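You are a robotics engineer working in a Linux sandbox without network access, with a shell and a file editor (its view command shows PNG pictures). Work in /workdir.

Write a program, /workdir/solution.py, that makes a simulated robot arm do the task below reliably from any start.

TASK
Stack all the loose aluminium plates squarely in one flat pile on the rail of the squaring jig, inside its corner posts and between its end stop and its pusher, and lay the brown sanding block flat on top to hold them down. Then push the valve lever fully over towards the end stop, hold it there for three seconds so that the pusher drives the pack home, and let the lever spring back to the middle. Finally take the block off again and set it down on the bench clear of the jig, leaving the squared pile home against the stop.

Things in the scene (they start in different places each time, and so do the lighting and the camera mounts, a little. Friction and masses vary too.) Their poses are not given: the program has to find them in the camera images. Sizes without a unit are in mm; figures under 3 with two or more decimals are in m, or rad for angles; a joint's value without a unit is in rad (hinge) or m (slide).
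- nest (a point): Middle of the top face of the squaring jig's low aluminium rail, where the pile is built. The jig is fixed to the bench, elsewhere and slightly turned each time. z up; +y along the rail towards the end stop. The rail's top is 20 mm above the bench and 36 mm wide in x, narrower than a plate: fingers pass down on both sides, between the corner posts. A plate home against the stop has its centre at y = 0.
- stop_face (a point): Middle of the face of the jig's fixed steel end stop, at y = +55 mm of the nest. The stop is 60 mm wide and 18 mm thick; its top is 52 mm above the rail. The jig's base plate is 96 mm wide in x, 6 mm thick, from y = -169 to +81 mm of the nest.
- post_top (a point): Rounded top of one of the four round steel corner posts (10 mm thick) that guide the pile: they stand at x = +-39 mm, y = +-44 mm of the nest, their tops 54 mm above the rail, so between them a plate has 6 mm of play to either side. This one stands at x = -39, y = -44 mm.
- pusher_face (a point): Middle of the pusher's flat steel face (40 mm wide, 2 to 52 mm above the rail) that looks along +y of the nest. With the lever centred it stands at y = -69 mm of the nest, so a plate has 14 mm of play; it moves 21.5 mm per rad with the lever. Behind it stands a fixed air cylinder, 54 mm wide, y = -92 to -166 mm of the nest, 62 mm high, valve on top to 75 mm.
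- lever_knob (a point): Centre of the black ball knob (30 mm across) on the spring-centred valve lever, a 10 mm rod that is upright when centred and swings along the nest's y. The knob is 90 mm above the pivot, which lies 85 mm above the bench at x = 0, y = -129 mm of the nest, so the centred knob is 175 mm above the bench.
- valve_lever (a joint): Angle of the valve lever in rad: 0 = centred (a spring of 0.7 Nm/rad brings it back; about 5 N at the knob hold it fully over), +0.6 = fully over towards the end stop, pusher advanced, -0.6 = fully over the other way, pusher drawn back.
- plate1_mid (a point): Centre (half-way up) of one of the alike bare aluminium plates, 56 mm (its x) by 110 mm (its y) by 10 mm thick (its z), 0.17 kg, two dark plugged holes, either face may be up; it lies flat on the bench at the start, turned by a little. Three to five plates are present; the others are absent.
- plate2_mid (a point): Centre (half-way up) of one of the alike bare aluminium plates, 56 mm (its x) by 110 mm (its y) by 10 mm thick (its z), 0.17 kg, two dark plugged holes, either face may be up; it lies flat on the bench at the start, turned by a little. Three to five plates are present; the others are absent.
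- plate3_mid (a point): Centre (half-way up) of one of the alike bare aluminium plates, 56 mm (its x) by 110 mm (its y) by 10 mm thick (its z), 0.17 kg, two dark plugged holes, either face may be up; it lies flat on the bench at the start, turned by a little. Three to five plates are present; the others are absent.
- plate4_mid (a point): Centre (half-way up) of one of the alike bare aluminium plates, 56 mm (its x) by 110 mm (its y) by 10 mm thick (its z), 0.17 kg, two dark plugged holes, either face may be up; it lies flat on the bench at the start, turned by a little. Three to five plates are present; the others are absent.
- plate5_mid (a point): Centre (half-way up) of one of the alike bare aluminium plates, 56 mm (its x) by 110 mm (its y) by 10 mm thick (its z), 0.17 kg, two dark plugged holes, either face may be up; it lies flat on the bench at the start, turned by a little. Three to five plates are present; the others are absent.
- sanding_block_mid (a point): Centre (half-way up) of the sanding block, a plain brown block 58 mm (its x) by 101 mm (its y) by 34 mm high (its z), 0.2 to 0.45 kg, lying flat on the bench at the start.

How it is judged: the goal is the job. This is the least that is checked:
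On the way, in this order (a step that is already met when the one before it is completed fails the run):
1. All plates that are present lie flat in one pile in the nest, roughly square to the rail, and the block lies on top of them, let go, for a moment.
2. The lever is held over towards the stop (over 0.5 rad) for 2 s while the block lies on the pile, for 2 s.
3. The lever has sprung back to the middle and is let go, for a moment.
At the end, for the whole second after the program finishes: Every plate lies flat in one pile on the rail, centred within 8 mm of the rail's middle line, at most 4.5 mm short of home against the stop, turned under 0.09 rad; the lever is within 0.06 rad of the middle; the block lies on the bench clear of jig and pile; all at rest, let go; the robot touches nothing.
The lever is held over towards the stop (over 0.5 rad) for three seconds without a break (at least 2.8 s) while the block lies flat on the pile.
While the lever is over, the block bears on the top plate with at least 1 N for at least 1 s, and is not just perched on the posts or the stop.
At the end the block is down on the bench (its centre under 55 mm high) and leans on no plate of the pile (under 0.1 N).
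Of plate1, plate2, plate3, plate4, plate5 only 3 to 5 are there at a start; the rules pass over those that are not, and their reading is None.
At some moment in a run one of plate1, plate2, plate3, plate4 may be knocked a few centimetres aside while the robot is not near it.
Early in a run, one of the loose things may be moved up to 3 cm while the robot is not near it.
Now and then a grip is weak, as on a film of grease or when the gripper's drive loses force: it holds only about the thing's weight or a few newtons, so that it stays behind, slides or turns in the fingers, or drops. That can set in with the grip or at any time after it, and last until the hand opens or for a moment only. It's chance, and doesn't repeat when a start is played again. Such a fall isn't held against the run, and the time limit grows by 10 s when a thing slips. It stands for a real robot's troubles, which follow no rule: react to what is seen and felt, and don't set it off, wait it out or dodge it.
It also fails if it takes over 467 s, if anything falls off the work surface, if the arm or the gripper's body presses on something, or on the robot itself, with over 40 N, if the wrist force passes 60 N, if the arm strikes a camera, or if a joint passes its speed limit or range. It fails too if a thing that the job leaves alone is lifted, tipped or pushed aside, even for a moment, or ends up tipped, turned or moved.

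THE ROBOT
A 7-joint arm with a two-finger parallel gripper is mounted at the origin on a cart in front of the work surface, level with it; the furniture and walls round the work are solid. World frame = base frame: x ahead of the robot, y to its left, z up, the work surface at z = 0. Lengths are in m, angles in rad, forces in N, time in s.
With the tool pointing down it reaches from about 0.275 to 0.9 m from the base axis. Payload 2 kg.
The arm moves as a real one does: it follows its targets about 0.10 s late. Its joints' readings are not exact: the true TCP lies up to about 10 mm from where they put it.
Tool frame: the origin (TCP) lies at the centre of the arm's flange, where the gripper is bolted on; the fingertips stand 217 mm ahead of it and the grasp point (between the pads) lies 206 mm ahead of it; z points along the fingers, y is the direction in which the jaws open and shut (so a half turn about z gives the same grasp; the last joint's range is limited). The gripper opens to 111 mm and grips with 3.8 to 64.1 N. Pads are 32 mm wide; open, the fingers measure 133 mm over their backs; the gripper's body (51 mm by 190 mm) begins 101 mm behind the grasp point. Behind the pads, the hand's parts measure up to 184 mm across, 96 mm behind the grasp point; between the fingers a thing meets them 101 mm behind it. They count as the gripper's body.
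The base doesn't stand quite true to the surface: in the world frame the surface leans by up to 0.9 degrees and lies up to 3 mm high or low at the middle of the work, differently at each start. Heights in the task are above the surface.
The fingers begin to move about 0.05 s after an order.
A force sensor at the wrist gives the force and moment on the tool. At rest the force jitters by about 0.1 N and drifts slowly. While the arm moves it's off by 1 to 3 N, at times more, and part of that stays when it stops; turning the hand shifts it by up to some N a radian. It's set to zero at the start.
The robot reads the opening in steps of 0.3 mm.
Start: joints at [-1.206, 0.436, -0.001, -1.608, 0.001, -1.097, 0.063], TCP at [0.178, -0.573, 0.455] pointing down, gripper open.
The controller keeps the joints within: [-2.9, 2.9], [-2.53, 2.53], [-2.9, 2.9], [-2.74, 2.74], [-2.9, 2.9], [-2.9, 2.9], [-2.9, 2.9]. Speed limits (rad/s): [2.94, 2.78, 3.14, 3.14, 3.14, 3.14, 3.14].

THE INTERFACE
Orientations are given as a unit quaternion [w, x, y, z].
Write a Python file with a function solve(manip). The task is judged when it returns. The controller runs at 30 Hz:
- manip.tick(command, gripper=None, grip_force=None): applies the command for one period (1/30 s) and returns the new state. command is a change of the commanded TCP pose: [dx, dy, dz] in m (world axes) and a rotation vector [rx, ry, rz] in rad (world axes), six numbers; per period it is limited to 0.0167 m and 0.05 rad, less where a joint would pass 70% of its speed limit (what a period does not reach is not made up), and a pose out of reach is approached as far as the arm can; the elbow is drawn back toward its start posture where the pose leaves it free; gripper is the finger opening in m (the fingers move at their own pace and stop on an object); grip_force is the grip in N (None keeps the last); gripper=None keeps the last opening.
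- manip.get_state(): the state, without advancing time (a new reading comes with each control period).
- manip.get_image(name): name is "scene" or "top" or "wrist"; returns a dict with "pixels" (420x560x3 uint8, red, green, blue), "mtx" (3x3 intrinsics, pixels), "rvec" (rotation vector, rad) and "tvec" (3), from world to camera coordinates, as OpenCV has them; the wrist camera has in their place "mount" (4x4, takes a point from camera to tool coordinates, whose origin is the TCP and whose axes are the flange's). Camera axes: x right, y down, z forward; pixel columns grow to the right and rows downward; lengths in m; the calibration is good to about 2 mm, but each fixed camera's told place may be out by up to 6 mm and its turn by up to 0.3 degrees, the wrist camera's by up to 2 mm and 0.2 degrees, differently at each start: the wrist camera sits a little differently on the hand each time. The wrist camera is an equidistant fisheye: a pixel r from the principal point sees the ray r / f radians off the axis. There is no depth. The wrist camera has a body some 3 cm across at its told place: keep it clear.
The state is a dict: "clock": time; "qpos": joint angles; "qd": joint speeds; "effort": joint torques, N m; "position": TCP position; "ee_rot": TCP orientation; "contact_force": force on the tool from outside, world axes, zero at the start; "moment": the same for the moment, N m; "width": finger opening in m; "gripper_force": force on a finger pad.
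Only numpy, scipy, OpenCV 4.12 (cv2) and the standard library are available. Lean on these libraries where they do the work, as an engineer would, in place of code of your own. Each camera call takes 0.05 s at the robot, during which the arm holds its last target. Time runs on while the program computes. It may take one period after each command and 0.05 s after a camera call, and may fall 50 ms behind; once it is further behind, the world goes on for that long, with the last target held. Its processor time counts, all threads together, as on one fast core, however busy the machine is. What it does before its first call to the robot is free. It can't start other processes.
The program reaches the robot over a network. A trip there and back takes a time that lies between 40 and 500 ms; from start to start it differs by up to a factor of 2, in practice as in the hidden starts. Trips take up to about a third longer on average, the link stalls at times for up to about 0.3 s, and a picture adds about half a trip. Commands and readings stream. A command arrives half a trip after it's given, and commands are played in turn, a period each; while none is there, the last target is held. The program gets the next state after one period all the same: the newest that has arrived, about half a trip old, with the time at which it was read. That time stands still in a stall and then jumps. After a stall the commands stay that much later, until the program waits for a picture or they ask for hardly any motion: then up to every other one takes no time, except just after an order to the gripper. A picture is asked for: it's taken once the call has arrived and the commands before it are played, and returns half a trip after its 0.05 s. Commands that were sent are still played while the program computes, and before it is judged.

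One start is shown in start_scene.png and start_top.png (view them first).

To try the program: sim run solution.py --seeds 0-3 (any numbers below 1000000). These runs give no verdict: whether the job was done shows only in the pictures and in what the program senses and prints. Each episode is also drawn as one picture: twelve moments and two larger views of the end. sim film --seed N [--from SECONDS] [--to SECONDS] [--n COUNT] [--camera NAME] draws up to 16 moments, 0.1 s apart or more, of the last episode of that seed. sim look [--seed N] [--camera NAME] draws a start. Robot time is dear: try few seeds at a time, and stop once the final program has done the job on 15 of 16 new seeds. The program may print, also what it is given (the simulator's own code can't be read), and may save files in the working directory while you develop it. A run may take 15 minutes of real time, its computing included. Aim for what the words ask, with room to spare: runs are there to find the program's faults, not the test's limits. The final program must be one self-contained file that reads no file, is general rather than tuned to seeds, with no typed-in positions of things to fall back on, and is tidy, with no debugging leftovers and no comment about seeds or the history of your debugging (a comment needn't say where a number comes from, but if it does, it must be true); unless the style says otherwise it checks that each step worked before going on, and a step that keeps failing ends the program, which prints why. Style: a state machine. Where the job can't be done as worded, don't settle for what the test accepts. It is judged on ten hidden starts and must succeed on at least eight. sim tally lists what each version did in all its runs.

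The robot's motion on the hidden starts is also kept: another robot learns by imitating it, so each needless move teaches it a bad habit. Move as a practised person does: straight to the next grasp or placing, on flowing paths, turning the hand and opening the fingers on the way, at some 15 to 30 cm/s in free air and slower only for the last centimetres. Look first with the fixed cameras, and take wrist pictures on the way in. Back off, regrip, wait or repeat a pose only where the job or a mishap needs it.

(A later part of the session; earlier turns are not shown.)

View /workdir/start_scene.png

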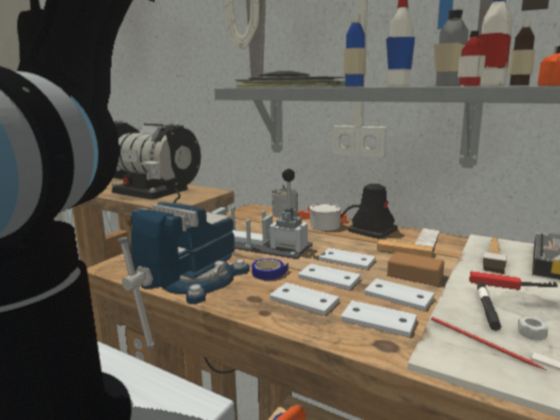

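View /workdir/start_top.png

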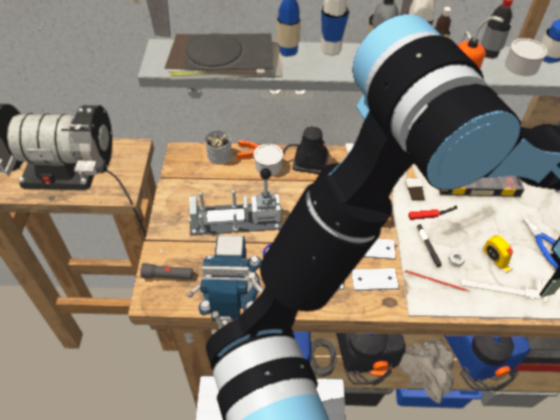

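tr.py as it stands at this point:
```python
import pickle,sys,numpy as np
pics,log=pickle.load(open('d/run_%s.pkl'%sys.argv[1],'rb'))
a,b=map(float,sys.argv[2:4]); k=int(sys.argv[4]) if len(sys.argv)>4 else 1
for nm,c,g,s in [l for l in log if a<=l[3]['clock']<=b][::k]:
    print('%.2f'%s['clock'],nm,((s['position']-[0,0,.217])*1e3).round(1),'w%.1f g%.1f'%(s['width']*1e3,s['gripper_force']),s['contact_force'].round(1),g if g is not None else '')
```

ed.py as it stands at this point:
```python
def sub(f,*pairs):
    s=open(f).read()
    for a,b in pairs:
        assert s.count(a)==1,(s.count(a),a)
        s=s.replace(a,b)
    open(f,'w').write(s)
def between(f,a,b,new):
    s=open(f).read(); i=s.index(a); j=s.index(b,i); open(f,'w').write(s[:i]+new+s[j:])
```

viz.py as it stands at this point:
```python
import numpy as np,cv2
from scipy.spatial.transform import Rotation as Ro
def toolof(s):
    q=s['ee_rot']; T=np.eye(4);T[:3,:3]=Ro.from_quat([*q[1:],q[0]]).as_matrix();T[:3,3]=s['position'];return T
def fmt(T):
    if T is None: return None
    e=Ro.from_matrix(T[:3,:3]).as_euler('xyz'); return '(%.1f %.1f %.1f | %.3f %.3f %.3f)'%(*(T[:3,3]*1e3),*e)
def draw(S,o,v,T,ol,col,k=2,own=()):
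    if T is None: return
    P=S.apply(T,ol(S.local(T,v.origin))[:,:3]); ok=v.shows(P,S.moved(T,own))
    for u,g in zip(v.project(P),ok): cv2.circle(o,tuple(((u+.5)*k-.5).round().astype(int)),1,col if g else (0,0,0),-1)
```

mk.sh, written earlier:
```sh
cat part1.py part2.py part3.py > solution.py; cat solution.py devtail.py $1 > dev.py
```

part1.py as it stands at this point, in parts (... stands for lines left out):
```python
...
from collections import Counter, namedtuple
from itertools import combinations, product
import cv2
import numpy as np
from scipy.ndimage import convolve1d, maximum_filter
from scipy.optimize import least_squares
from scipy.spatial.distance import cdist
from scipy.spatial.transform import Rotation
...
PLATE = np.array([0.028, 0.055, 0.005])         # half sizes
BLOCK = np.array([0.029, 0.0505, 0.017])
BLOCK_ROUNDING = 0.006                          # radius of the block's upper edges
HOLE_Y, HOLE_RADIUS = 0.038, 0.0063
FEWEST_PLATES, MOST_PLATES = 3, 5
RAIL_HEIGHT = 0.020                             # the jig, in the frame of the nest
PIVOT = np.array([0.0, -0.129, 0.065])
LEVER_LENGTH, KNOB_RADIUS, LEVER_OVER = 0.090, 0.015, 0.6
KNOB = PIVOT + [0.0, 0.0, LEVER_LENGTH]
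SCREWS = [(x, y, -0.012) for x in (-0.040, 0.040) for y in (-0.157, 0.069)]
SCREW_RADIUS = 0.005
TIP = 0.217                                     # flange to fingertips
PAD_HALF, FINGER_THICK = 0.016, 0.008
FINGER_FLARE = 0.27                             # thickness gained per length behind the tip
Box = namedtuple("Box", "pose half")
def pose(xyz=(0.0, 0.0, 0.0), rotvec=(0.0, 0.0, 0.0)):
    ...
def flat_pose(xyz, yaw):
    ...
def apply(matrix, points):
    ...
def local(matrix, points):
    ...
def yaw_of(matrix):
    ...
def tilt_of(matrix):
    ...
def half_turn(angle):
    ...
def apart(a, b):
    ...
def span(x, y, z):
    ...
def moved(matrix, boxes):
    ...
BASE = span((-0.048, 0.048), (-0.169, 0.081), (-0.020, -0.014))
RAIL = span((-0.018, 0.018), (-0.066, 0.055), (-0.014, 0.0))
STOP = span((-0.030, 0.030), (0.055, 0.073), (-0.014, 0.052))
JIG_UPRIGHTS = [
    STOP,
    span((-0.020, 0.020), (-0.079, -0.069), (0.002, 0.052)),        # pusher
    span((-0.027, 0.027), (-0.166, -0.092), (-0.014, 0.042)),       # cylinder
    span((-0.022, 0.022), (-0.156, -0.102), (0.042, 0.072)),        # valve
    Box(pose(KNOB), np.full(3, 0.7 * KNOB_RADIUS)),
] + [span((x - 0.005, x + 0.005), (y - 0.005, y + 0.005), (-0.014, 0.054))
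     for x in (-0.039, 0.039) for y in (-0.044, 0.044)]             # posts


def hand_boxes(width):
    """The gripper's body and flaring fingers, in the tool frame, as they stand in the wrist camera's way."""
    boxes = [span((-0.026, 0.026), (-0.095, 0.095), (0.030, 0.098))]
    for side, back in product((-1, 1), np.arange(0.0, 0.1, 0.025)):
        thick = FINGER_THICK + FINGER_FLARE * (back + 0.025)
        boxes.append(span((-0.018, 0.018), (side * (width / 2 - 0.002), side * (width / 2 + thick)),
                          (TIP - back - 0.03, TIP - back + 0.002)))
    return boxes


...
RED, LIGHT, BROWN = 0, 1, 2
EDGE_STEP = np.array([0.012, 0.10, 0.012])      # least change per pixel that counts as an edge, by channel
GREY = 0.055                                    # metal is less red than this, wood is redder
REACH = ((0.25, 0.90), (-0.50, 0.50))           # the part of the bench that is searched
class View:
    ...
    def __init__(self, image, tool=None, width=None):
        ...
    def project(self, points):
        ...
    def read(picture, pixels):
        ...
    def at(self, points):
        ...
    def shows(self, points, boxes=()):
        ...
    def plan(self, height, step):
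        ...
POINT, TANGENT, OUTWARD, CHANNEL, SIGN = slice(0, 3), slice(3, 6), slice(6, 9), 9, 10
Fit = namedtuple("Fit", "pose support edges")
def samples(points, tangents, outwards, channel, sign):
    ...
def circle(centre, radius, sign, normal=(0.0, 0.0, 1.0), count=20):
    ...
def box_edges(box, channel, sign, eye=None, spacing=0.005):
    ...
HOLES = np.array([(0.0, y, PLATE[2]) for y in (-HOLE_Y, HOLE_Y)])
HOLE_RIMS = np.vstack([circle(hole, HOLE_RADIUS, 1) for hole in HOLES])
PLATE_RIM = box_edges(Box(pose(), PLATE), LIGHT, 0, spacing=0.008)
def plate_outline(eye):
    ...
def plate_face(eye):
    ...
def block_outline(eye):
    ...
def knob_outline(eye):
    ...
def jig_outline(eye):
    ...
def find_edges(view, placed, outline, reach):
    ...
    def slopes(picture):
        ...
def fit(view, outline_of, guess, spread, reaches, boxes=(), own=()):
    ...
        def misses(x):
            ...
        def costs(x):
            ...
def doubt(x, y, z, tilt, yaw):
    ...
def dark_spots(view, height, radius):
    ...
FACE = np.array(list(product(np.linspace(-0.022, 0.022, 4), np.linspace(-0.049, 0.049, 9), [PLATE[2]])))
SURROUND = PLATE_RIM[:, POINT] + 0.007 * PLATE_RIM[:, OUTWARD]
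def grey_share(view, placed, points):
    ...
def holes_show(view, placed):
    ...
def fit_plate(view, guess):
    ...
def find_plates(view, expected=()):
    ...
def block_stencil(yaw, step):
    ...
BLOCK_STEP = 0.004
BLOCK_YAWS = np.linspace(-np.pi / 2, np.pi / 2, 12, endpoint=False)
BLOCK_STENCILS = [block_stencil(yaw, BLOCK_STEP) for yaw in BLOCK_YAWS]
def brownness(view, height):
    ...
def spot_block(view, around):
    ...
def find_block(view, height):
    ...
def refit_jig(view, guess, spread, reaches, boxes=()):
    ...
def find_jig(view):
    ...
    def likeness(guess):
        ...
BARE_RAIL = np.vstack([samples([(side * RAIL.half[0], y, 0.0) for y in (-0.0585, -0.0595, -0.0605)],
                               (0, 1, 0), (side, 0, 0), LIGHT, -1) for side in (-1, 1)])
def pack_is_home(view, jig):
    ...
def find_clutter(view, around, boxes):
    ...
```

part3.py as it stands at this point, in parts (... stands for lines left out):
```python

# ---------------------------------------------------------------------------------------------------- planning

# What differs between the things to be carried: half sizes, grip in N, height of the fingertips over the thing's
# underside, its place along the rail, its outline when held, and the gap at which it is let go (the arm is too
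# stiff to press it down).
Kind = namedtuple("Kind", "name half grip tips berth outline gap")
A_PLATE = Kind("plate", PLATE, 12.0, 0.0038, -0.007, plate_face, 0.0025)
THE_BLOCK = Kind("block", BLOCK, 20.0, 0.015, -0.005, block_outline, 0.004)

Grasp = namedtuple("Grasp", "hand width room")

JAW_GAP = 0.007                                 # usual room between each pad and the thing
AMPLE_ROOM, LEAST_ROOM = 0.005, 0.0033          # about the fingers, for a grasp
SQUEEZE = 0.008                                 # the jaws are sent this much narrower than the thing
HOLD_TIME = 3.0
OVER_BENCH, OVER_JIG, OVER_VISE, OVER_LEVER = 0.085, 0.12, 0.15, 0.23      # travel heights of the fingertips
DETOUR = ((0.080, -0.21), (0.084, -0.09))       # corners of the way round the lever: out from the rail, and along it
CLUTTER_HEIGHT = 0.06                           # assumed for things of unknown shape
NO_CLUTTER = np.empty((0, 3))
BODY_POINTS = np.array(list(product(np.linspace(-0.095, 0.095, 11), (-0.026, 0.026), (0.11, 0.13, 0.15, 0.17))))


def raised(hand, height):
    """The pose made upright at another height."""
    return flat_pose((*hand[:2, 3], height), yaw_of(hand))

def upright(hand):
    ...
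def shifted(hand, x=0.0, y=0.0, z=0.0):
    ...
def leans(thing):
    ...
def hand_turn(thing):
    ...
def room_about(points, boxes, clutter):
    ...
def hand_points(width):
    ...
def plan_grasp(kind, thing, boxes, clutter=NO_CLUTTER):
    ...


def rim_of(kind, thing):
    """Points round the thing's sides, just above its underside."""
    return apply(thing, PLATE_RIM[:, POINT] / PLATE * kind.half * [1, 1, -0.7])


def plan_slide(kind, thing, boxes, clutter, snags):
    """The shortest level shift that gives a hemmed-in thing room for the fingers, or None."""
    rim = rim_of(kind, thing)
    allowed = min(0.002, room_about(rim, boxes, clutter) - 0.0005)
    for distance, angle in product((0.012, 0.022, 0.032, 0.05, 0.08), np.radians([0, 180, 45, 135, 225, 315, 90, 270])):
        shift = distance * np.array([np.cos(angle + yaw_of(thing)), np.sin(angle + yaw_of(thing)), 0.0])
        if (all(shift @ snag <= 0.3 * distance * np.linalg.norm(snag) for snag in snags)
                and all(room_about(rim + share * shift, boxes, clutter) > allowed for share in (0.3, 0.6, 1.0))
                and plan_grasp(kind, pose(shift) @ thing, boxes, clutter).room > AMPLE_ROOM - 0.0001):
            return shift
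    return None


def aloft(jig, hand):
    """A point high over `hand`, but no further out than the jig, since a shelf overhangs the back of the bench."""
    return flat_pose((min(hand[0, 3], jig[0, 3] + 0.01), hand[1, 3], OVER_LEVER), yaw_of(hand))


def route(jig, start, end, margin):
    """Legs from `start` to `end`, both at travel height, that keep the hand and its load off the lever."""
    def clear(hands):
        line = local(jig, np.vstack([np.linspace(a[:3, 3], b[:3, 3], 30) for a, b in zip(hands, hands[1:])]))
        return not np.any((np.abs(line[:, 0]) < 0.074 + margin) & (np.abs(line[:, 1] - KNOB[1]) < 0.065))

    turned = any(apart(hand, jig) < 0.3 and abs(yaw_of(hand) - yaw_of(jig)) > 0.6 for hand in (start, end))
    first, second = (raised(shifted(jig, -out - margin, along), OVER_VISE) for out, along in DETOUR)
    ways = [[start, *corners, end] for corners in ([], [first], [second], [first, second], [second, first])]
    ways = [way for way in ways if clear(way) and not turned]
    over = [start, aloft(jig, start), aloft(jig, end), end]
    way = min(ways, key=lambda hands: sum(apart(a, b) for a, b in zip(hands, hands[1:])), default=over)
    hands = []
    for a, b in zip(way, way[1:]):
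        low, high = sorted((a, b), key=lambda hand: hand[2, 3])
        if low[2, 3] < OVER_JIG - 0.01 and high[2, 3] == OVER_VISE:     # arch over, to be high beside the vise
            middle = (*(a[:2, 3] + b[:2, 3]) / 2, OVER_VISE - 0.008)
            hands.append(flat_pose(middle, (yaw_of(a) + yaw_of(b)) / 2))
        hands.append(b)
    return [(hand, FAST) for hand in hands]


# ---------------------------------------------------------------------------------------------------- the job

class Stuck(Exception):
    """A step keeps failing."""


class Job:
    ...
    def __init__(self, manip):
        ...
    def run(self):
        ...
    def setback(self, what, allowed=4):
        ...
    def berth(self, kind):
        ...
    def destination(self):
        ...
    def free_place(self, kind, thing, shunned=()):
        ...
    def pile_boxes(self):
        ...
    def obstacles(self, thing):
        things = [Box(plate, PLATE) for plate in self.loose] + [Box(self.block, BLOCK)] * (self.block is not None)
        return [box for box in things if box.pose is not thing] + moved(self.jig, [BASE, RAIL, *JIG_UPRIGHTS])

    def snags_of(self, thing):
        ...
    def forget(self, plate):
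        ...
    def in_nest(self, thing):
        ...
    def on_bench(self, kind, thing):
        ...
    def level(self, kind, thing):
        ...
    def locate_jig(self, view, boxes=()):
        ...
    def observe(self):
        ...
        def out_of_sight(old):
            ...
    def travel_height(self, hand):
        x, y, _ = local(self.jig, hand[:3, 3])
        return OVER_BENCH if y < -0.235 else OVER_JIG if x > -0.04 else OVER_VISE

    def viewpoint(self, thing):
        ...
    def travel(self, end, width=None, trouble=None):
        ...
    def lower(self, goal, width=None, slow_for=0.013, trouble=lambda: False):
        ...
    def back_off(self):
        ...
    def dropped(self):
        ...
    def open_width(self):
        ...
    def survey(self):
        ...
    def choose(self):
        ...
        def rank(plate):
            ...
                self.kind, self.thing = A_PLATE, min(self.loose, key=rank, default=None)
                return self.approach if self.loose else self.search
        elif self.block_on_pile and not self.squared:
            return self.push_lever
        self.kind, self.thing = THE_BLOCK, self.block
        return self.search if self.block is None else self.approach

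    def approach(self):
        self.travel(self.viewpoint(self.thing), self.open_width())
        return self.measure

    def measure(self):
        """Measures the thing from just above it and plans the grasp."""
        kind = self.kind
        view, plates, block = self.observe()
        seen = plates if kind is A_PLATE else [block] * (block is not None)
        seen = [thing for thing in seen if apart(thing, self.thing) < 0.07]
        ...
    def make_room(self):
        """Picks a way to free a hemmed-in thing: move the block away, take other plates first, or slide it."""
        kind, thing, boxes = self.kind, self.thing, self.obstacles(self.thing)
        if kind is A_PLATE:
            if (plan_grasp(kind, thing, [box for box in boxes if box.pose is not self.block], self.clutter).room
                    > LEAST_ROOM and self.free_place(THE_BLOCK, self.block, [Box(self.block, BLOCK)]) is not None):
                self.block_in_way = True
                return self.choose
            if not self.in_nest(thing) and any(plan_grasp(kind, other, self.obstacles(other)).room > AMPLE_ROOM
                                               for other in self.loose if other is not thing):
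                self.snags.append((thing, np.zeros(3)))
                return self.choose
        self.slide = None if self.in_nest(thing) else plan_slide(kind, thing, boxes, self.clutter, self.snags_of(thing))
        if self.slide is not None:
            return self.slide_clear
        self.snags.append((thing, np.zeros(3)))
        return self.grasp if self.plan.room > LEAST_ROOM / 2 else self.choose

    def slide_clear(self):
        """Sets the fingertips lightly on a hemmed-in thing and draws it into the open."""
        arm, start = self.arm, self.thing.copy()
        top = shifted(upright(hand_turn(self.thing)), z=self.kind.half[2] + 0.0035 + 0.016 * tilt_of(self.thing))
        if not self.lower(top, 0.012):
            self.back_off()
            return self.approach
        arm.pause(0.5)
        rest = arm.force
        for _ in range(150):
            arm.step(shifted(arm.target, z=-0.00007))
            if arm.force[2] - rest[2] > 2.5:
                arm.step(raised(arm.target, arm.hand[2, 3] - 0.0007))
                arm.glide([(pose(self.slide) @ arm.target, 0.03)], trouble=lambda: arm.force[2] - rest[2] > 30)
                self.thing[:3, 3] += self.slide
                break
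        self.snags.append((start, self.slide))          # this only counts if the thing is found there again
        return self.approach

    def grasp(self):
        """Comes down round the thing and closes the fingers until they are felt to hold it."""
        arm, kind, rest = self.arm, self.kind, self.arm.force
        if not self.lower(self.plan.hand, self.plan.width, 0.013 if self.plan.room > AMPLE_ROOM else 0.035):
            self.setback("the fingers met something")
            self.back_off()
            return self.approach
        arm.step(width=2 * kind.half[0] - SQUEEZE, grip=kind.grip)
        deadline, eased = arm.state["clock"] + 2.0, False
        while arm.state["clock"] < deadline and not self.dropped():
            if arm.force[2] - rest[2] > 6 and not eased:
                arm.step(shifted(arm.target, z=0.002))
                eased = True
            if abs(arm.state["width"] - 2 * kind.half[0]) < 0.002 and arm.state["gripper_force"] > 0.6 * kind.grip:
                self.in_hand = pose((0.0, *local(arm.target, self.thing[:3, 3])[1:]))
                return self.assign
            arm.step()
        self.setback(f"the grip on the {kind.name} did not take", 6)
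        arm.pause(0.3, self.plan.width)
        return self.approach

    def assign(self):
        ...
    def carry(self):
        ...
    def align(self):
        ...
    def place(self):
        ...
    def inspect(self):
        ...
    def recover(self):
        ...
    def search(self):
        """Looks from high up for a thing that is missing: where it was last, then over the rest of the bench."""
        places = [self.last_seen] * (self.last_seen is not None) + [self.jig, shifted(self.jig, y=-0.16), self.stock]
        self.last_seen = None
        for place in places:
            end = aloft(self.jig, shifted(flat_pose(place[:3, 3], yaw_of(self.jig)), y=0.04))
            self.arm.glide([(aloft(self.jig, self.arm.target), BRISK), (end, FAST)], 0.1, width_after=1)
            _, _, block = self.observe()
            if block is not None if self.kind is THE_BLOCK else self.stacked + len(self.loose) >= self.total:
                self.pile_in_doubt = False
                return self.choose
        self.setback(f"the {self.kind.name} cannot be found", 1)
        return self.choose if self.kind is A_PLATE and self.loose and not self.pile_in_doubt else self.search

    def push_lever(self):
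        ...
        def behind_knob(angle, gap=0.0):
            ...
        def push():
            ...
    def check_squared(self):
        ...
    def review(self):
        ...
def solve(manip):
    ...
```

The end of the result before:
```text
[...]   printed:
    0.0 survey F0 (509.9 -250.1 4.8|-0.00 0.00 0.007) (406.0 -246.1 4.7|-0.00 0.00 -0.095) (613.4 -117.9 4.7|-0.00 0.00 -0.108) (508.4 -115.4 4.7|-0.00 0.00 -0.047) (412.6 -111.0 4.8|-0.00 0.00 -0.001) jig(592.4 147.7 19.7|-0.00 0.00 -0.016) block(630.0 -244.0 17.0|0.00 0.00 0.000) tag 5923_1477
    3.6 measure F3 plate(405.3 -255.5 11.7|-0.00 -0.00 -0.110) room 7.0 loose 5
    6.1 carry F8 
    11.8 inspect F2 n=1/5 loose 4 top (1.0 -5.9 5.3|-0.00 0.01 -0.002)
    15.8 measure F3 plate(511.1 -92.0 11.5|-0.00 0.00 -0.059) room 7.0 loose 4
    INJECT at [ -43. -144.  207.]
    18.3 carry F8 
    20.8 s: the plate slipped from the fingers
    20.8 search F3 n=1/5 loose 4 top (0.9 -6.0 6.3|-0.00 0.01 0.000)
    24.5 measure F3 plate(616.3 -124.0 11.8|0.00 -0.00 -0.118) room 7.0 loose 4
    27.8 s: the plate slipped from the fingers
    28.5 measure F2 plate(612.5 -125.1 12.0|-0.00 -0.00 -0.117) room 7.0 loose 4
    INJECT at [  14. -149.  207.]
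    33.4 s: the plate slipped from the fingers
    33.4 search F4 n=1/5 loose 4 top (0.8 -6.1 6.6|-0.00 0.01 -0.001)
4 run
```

```bash
cd /workdir; python3 tr.py 5974_1763 40.4 42.2 2; python3 tr.py 5812_1948 84.9 86.6 2; python3 - <<'E'
import pickle,cv2,numpy as np
t=[]
for f,i in(('6090_1906',0),('6090_1906',1),('6090_1906',2),('5974_1763',0),('5932_1910',0),('5923_1477',1)):
    t.append([p for p in pickle.load(open('d/run_%s.pkl'%f,'rb'))[0] if p[3]=='search'][i][1]['pixels'][...,::-1])
cv2.imwrite('m.png',np.vstack([np.hstack(t[:3]),np.hstack(t[3:])]))
E
```

View /workdir/m.png

```text
40.41 grasp [ 610.5 -259.4   37.8] w69.9 g0.0 [-0.5 -1.  -1.7] 
40.47 grasp [ 610.4 -258.9   28.9] w69.9 g0.0 [-0.8  0.6 -0.1] 0.048
40.52 grasp [ 610.4 -258.2   22.6] w69.9 g0.0 [-0.7  0.9 -0.4] 
40.58 grasp [ 610.4 -257.6   16.7] w69.9 g0.0 [-1.3  0.6 -0.1] 
40.67 grasp [ 610.9 -257.2   12.7] w69.9 g0.0 [-0.4 -0.2 -0.1] 
40.75 grasp [ 611.2 -257.    11.2] w69.9 g0.0 [ 0.2 -0.3 -0.3] 
40.80 grasp [ 611.4 -256.9   10.5] w69.9 g0.0 [ 0.  -0.3 -0.4] 
40.87 grasp [ 611.5 -256.7   10.1] w69.9 g0.0 [-0.   0.1  0. ] 
40.95 grasp [ 611.6 -256.4    9.9] w67.9 g0.0 [0.1 0.2 0.1] 
41.01 grasp [ 611.6 -256.3    9.8] w56.5 g0.1 [-4.2  0.4  1.6] 
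41.08 carry [ 611.6 -256.3    9.8] w55.9 g12.0 [-0.7  1.3  3.8] 
41.14 carry [ 611.7 -256.4    9.8] w55.9 g12.0 [-0.7  2.1  6.7] 
41.19 carry [ 611.7 -256.5    9.8] w55.9 g12.0 [-0.9  2.5  8.6] 
41.24 carry [ 611.7 -256.6    9.8] w55.9 g12.0 [-1.2  2.8 10.5] 
41.33 carry [ 611.7 -256.6    9.8] w55.9 g12.1 [-1.5  3.1 12.9] 
41.41 carry [ 611.8 -256.6    9.7] w55.9 g12.1 [-1.8  3.4 14.8] 
41.48 carry [ 611.8 -256.6    9.7] w55.9 g12.1 [-2.1  3.7 16.4] 
41.55 carry [ 611.8 -256.6    9.8] w55.9 g12.1 [-2.2  3.6 16. ] 
41.61 carry [ 611.9 -256.6    9.8] w55.9 g12.1 [-2.2  3.5 14.7] 
41.67 carry [ 611.8 -256.6    9.8] w55.9 g12.0 [-0.9  2.2  7.5] 
41.74 carry [ 611.6 -256.6   10.1] w55.9 g12.0 [ 0.4  0.2 -2. ] 
41.80 carry [ 611.  -256.6   11.7] w55.9 g12.0 [ 0.5  0.2 -2.8] 
41.87 carry [ 610.1 -256.5   16.4] w55.9 g12.0 [-0.8 -0.4 -3.8] 
41.92 carry [ 609.9 -256.5   23.7] w55.9 g12.0 [ 0.3  0.8 -3.5] 
42.00 carry [ 610.3 -256.8   36.5] w55.9 g12.0 [-0.9  0.7 -1.8] 
42.07 carry [ 610.9 -257.    49.4] w55.9 g12.0 [-1.1 -0.1 -1.9] 
42.13 carry [ 611.2 -257.1   62.3] w55.9 g12.0 [-0.1 -0.8 -1.9] 
84.94 grasp [ 410.3 -267.1   52.6] w72.1 g0.0 [-1.7  2.1  1.8] 
85.01 grasp [ 409.4 -268.7   42.1] w72.1 g0.0 [-0.8  0.5  0.6] 0.05
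85.06 grasp [ 409.1 -268.7   35.2] w72.1 g0.0 [-1.1  0.5  0.8] 
85.15 grasp [ 409.3 -267.7   26.8] w72.1 g0.0 [-1.2  0.2  0.1] 
85.21 grasp [ 409.9 -267.2   24. ] w72.1 g0.0 [-0.8  0.8 -0.5] 
85.28 grasp [ 410.4 -266.9   22.3] w72.1 g0.0 [-0.6  0.8  0.1] 
85.34 grasp [ 410.7 -266.8   21.4] w72.1 g0.0 [ 0.2  0.8 -0.3] 
85.41 grasp [ 410.8 -266.8   21. ] w72.1 g0.0 [-0.3  0.5  0.1] 
85.48 grasp [ 410.7 -266.8   20.8] w68.7 g0.0 [-0.3  0.3  0.2] 
85.51 grasp [ 410.7 -266.8   20.8] w63.9 g0.0 [-0.2  0.3  0.3] 
85.58 carry [ 410.6 -266.8   20.7] w58.2 g20.0 [-0.8  1.1  3.3] 
85.67 carry [ 410.7 -266.9   20.7] w58.2 g20.0 [-1.2  2.4  9.2] 
85.75 carry [ 410.8 -267.    20.7] w58.2 g20.0 [-1.3  3.  12.3] 
85.82 carry [ 410.8 -267.    20.7] w58.2 g20.1 [-1.4  3.4 14.8] 
85.88 carry [ 410.8 -267.    20.7] w58.2 g20.1 [-1.6  3.6 17.4] 
85.92 carry [ 410.8 -267.    20.7] w58.2 g20.1 [-1.7  3.9 18.9] 
85.99 carry [ 410.9 -267.    20.7] w58.2 g20.1 [-1.9  3.9 18.5] 
86.07 carry [ 410.9 -267.    20.7] w58.2 g20.1 [-1.8  3.9 18.1] 
86.14 carry [ 410.9 -267.    20.7] w58.2 g20.1 [-1.7  3.6 15.8] 
86.20 carry [ 410.9 -267.    20.7] w58.2 g20.0 [-0.3  1.4  3. ] 
86.21 carry [ 410.9 -267.    20.8] w58.2 g20.0 [ 0.1  0.8 -0. ] 
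86.28 carry [ 410.6 -266.9   21.5] w57.9 g19.9 [-0.1  0.4 -3.2] 
86.42 carry [ 409.4 -266.2   31. ] w57.9 g19.9 [-0.2  0.8 -3.9] 
86.48 carry [ 409.6 -266.6   40.8] w57.9 g19.9 [ 1.1 -0.4 -2.4] 
86.53 carry [ 409.9 -266.9   49.3] w57.9 g19.9 [ 0.7 -0.4 -0.7]
```

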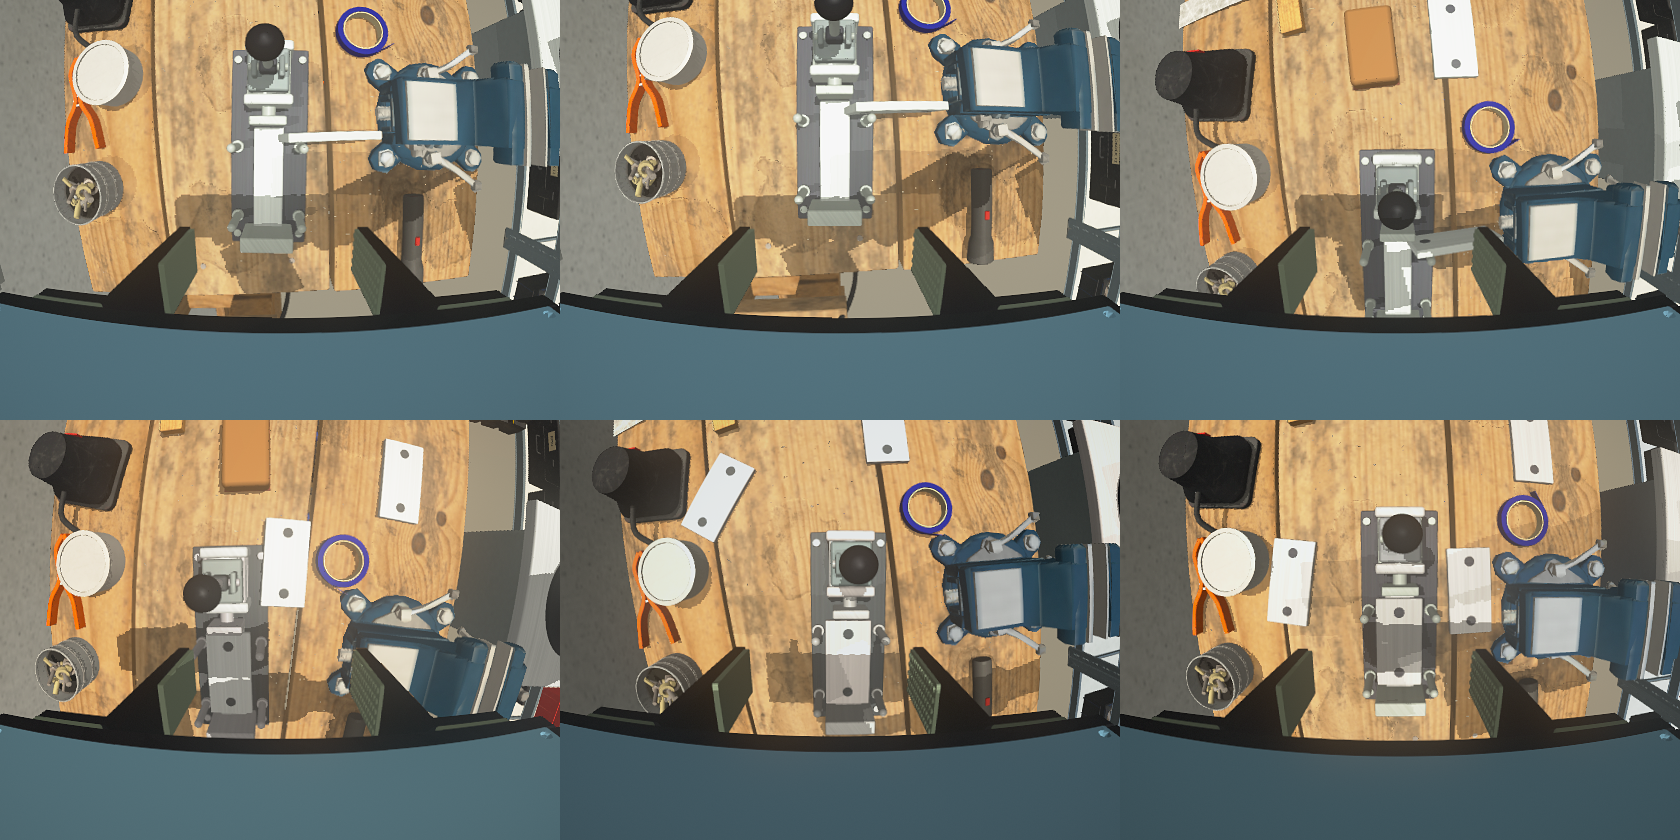

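```bash
cd /workdir; python3 - <<'E'
from ed import *
sub('part1.py',("def hand_boxes(","LEVER = span((-0.015, 0.015), (-0.144, -0.114), (0.072, 0.170))      # the space that rod and knob take up\n\n\ndef hand_boxes("))
sub('part3.py',
("PLATE, 12.0, 0.0038,","PLATE, 12.0, 0.003,"),
("DETOUR = ((0.080, -0.21), (0.084, -0.09)) ","DETOUR = ((0.080, -0.20), (0.083, -0.085))"),
("(-0.026, 0.026), (0.11,","(-0.026, 0.0, 0.026), (0.11,"),
("CLUTTER_HEIGHT =","HIGH_REACH, LOW_REACH = 0.635, 0.69             # limits in x, for a raised and a low hand, set by the wall shelf\nCLUTTER_HEIGHT ="),
("[BASE, RAIL, *JIG_UPRIGHTS])","[BASE, RAIL, LEVER, *JIG_UPRIGHTS])"),
("""        arm.step(width=2 * kind.half[0] - SQUEEZE, grip=kind.grip)
""","""        # The arm stops a millimetre short; ask no more of it, or it will press the thing on the bench.
        arm.step(shifted(arm.target, z=0.001), 2 * kind.half[0] - SQUEEZE, kind.grip)
"""),
("*local(arm.target, self.thing[:3, 3])[1:]","*local(arm.hand, self.thing[:3, 3])[1:]"),
("""        return OVER_BENCH if y < -0.235 else OVER_JIG if x > -0.04 else OVER_VISE
""","""        if y < -0.235 or hand[0, 3] > HIGH_REACH:
            return OVER_BENCH if y < -0.235 else OVER_JIG
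        return OVER_LEVER if abs(x) < 0.11 and y < -0.05 else OVER_JIG if x > -0.04 else OVER_VISE
"""),
("""self.arm.glide([(aloft(self.jig, self.arm.target), BRISK), (end, FAST)], 0.1, width_after=1)""","""self.travel(end, 0.1)"""),
("end = aloft(self.jig, shifted(flat_pose(place[:3, 3], yaw_of(self.jig)), y=0.04))","end = reined_in(shifted(flat_pose(place[:3, 3], yaw_of(self.jig)), y=0.04), OVER_LEVER)"),
("""    def approach(self):
""","""    def approach(self):
        \"\"\"Goes to a point over the thing, opening the fingers on the way.\"\"\"
        if self.thing[0, 3] > LOW_REACH:
            raise Stuck(f"the {self.kind.name} lies too far under the shelf to be taken from above")
"""),
("""        self.slide = None if self.in_nest(thing) else plan_slide(kind, thing, boxes, self.clutter, self.snags_of(thing))
        if self.slide is not None:
            return self.slide_clear
""","""        self.slide = plan_slide(kind, thing, boxes, self.clutter, self.snags_of(thing))
        if self.slide is not None and not self.in_nest(thing):
            return self.slide_clear
"""),
("""        arm, start = self.arm, self.thing.copy()
        top = shifted(upright(hand_turn(self.thing)), z=self.kind.half[2] + 0.0035 + 0.016 * tilt_of(self.thing))
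        if not self.lower(top, 0.012):
""","""        arm, start, (top, shift) = self.arm, self.thing.copy(), self.slide
        if not self.lower(top, NEARLY_SHUT):
"""),
("pose(self.slide) @","pose(shift) @"),("+= self.slide","+= shift"),("(start, self.slide))          #","(start, shift))               #"),
("HOLD_TIME = 3.0","NEARLY_SHUT = 0.012                             # opening for sliding a thing with the fingertips\nHOLD_TIME = 3.0"),
)
between('part3.py','def plan_slide','    hands = []\n','''def plan_slide(kind, thing, boxes, clutter, snags):
    """A hand pose just over a hemmed-in thing, and the shortest shift that gives it room for the fingers; or None."""
    rim, fingers = rim_of(kind, thing), hand_points(NEARLY_SHUT)
    top = shifted(upright(hand_turn(thing)), z=kind.half[2] + 0.0035 + PAD_HALF * tilt_of(thing))
    allowed = min(0.002, room_about(rim, boxes, clutter) - 0.0005)
    for distance, angle in product((0.012, 0.022, 0.032, 0.05, 0.08), np.radians([0, 180, 45, 135, 225, 315, 90, 270])):
        shift = distance * np.array([np.cos(angle + yaw_of(thing)), np.sin(angle + yaw_of(thing)), 0.0])
        steps = np.linspace(0.0, 1.0, 5)[:, None] * shift
        if (all(shift @ snag <= 0.3 * distance * np.linalg.norm(snag) for snag in snags)
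                and thing[0, 3] + shift[0] < LOW_REACH
                and all(room_about(rim + step, boxes, clutter) > allowed for step in steps[1:])
                and plan_grasp(kind, pose(shift) @ thing, boxes, clutter).room > AMPLE_ROOM - 0.0001):
            for hand in top, hand_turn(top @ flat_pose((0, 0, 0), np.pi / 2)):
                if all(room_about(apply(hand, fingers) + step, boxes, clutter) > LEAST_ROOM for step in steps):
                    return hand, shift
    return None


def reined_in(hand, height):
    """The hand at another height, drawn back to where it may rise past the shelf."""
    return flat_pose((min(hand[0, 3], HIGH_REACH), hand[1, 3], height), yaw_of(hand))


def route(jig, start, end, margin):
    """Legs from `start` to `end`, both at travel height, that keep the hand and its load off the lever and shelf."""
    def clear(hands):
        line = np.vstack([np.linspace(a[:3, 3], b[:3, 3], 40) for a, b in zip(hands, hands[1:])])
        x, y = np.abs(local(jig, line) - KNOB)[line[:, 2] < OVER_LEVER - 0.015, :2].T
        fingers, load = (x < 0.075 + margin) & (y < 0.038), (x < 0.05 + margin) & (y < 0.072)
        return not np.any(fingers | load)

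    turned = any(apart(hand, jig) < 0.3 and abs(yaw_of(hand) - yaw_of(jig)) > 0.6 for hand in (start, end))
    first, second = (raised(shifted(jig, -out - margin, along), OVER_VISE) for out, along in DETOUR)
    inner_start, inner_end = (reined_in(hand, hand[2, 3]) for hand in (start, end))
    ways = [[inner_start, *corners, inner_end] for corners in ([], [first], [second], [first, second], [second, first])]
    ways = [way for way in ways if clear(way) and not turned]
    over = [inner_start, reined_in(start, OVER_LEVER), reined_in(end, OVER_LEVER), inner_end]
    if not (ways or clear(over)):
        raise Stuck("there is no way between the lever and the shelf")
    way = [start, *min(ways, key=lambda hands: sum(apart(a, b) for a, b in zip(hands, hands[1:])), default=over), end]
''')
E
sh mk.sh; cat > t14.py <<'E'
import pickle,solution as S
from viz import *
P,log=pickle.load(open('d/run_5812_1948.pkl','rb')); c,im,s,nm=P[6]; v=S.View(im,toolof(s),s['width']); pl=S.find_plates(v); b=S.find_block(v,.017); print(nm,[fmt(p) for p in pl],fmt(b))
bx=[S.Box(p,S.PLATE) for p in pl]; cl=S.find_clutter(v,S.apply(b,(0,0,-.017)),bx+[S.Box(b,S.BLOCK)]); print(S.plan_grasp(S.THE_BLOCK,b,bx).room,S.plan_grasp(S.THE_BLOCK,b,bx,cl).room)
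o=cv2.resize(im['pixels'][...,::-1],None,fx=2,fy=2); draw(S,o,v,b,S.block_outline,(255,0,0))
for u in v.project(cl): cv2.circle(o,tuple((u*2).astype(int)),2,(0,0,255),-1)
cv2.imwrite('m.png',o)
for jx,jy,ya in((.58,.15,.15),(.615,.145,-.15),(.6,.2,0)):
  jig=S.flat_pose((jx,jy,.02),ya)
  for st in((.41,-.12),(.61,-.12),(.51,-.26),(.65,-.26),(.41,-.05)):
    print(st,[tuple((S.local(jig,h[:3,3])*1e3).astype(int).tolist()) for h,_ in S.route(jig,S.flat_pose((*st,.085),0),S.raised(S.shifted(jig,y=-.007),.12),.015*(ya==0))])
E
python3 t14.py
```

View /workdir/m.png

```text
measure ['(414.1 -117.7 6.8 | -0.001 -0.016 -0.031)', '(551.8 -112.5 -2.9 | -0.003 0.005 0.051)', '(613.9 -256.3 12.8 | 0.001 0.001 -3.031)', '(505.5 -264.0 8.2 | -0.001 0.002 3.028)'] (613.7 -118.5 23.5 | 0.002 -0.001 0.045)
0.007 0.00010661913234480706
(0.41, -0.12) [(-208, -241, 65), (-145, -163, 121), (-83, -84, 130), (0, -7, 99), (0, -7, 99)]
(0.61, -0.12) [(-10, -271, 65), (-45, -235, 121), (-80, -199, 130), (-83, -84, 130), (0, -7, 99), (0, -7, 99)]
(0.51, -0.26) [(-130, -394, 65), (-106, -239, 121), (-83, -84, 130), (0, -7, 99), (0, -7, 99)]
(0.65, -0.26) [(-6, -413, 65), (-43, -306, 121), (-80, -199, 130), (-83, -84, 130), (0, -7, 99), (0, -7, 99)]
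(0.41, -0.05) [(-197, -172, 65), (0, -7, 99), (0, -7, 99)]
(0.41, -0.12) [(-163, -292, 65), (-123, -188, 121), (-83, -84, 130), (0, -7, 99), (0, -7, 99)]
(0.61, -0.12) [(34, -262, 65), (-22, -231, 121), (-79, -200, 130), (-83, -84, 130), (0, -7, 99), (0, -7, 99)]
(0.51, -0.26) [(-43, -416, 65), (-61, -308, 121), (-79, -200, 130), (-83, -84, 130), (0, -7, 99), (0, -7, 99)]
(0.65, -0.26) [(80, -397, 65), (0, -298, 121), (-79, -200, 130), (-83, -84, 130), (0, -7, 99), (0, -7, 99)]
(0.41, -0.05) [(-173, -223, 65), (-128, -154, 121), (-83, -84, 130), (0, -7, 99), (0, -7, 99)]
(0.41, -0.12) [(-190, -320, 65), (-144, -202, 121), (-97, -85, 130), (0, -7, 99), (0, -7, 99)]
(0.61, -0.12) [(10, -320, 65), (-42, -260, 121), (-94, -200, 130), (-97, -85, 130), (0, -7, 99), (0, -7, 99)]
(0.51, -0.26) [(-89, -460, 65), (-93, -272, 121), (-97, -85, 130), (0, -7, 99), (0, -7, 99)]
(0.65, -0.26) [(35, -460, 65), (-29, -330, 121), (-94, -200, 130), (-97, -85, 130), (0, -7, 99), (0, -7, 99)]
(0.41, -0.05) [(-190, -250, 65), (-144, -167, 121), (-97, -85, 130), (0, -7, 99), (0, -7, 99)]
```

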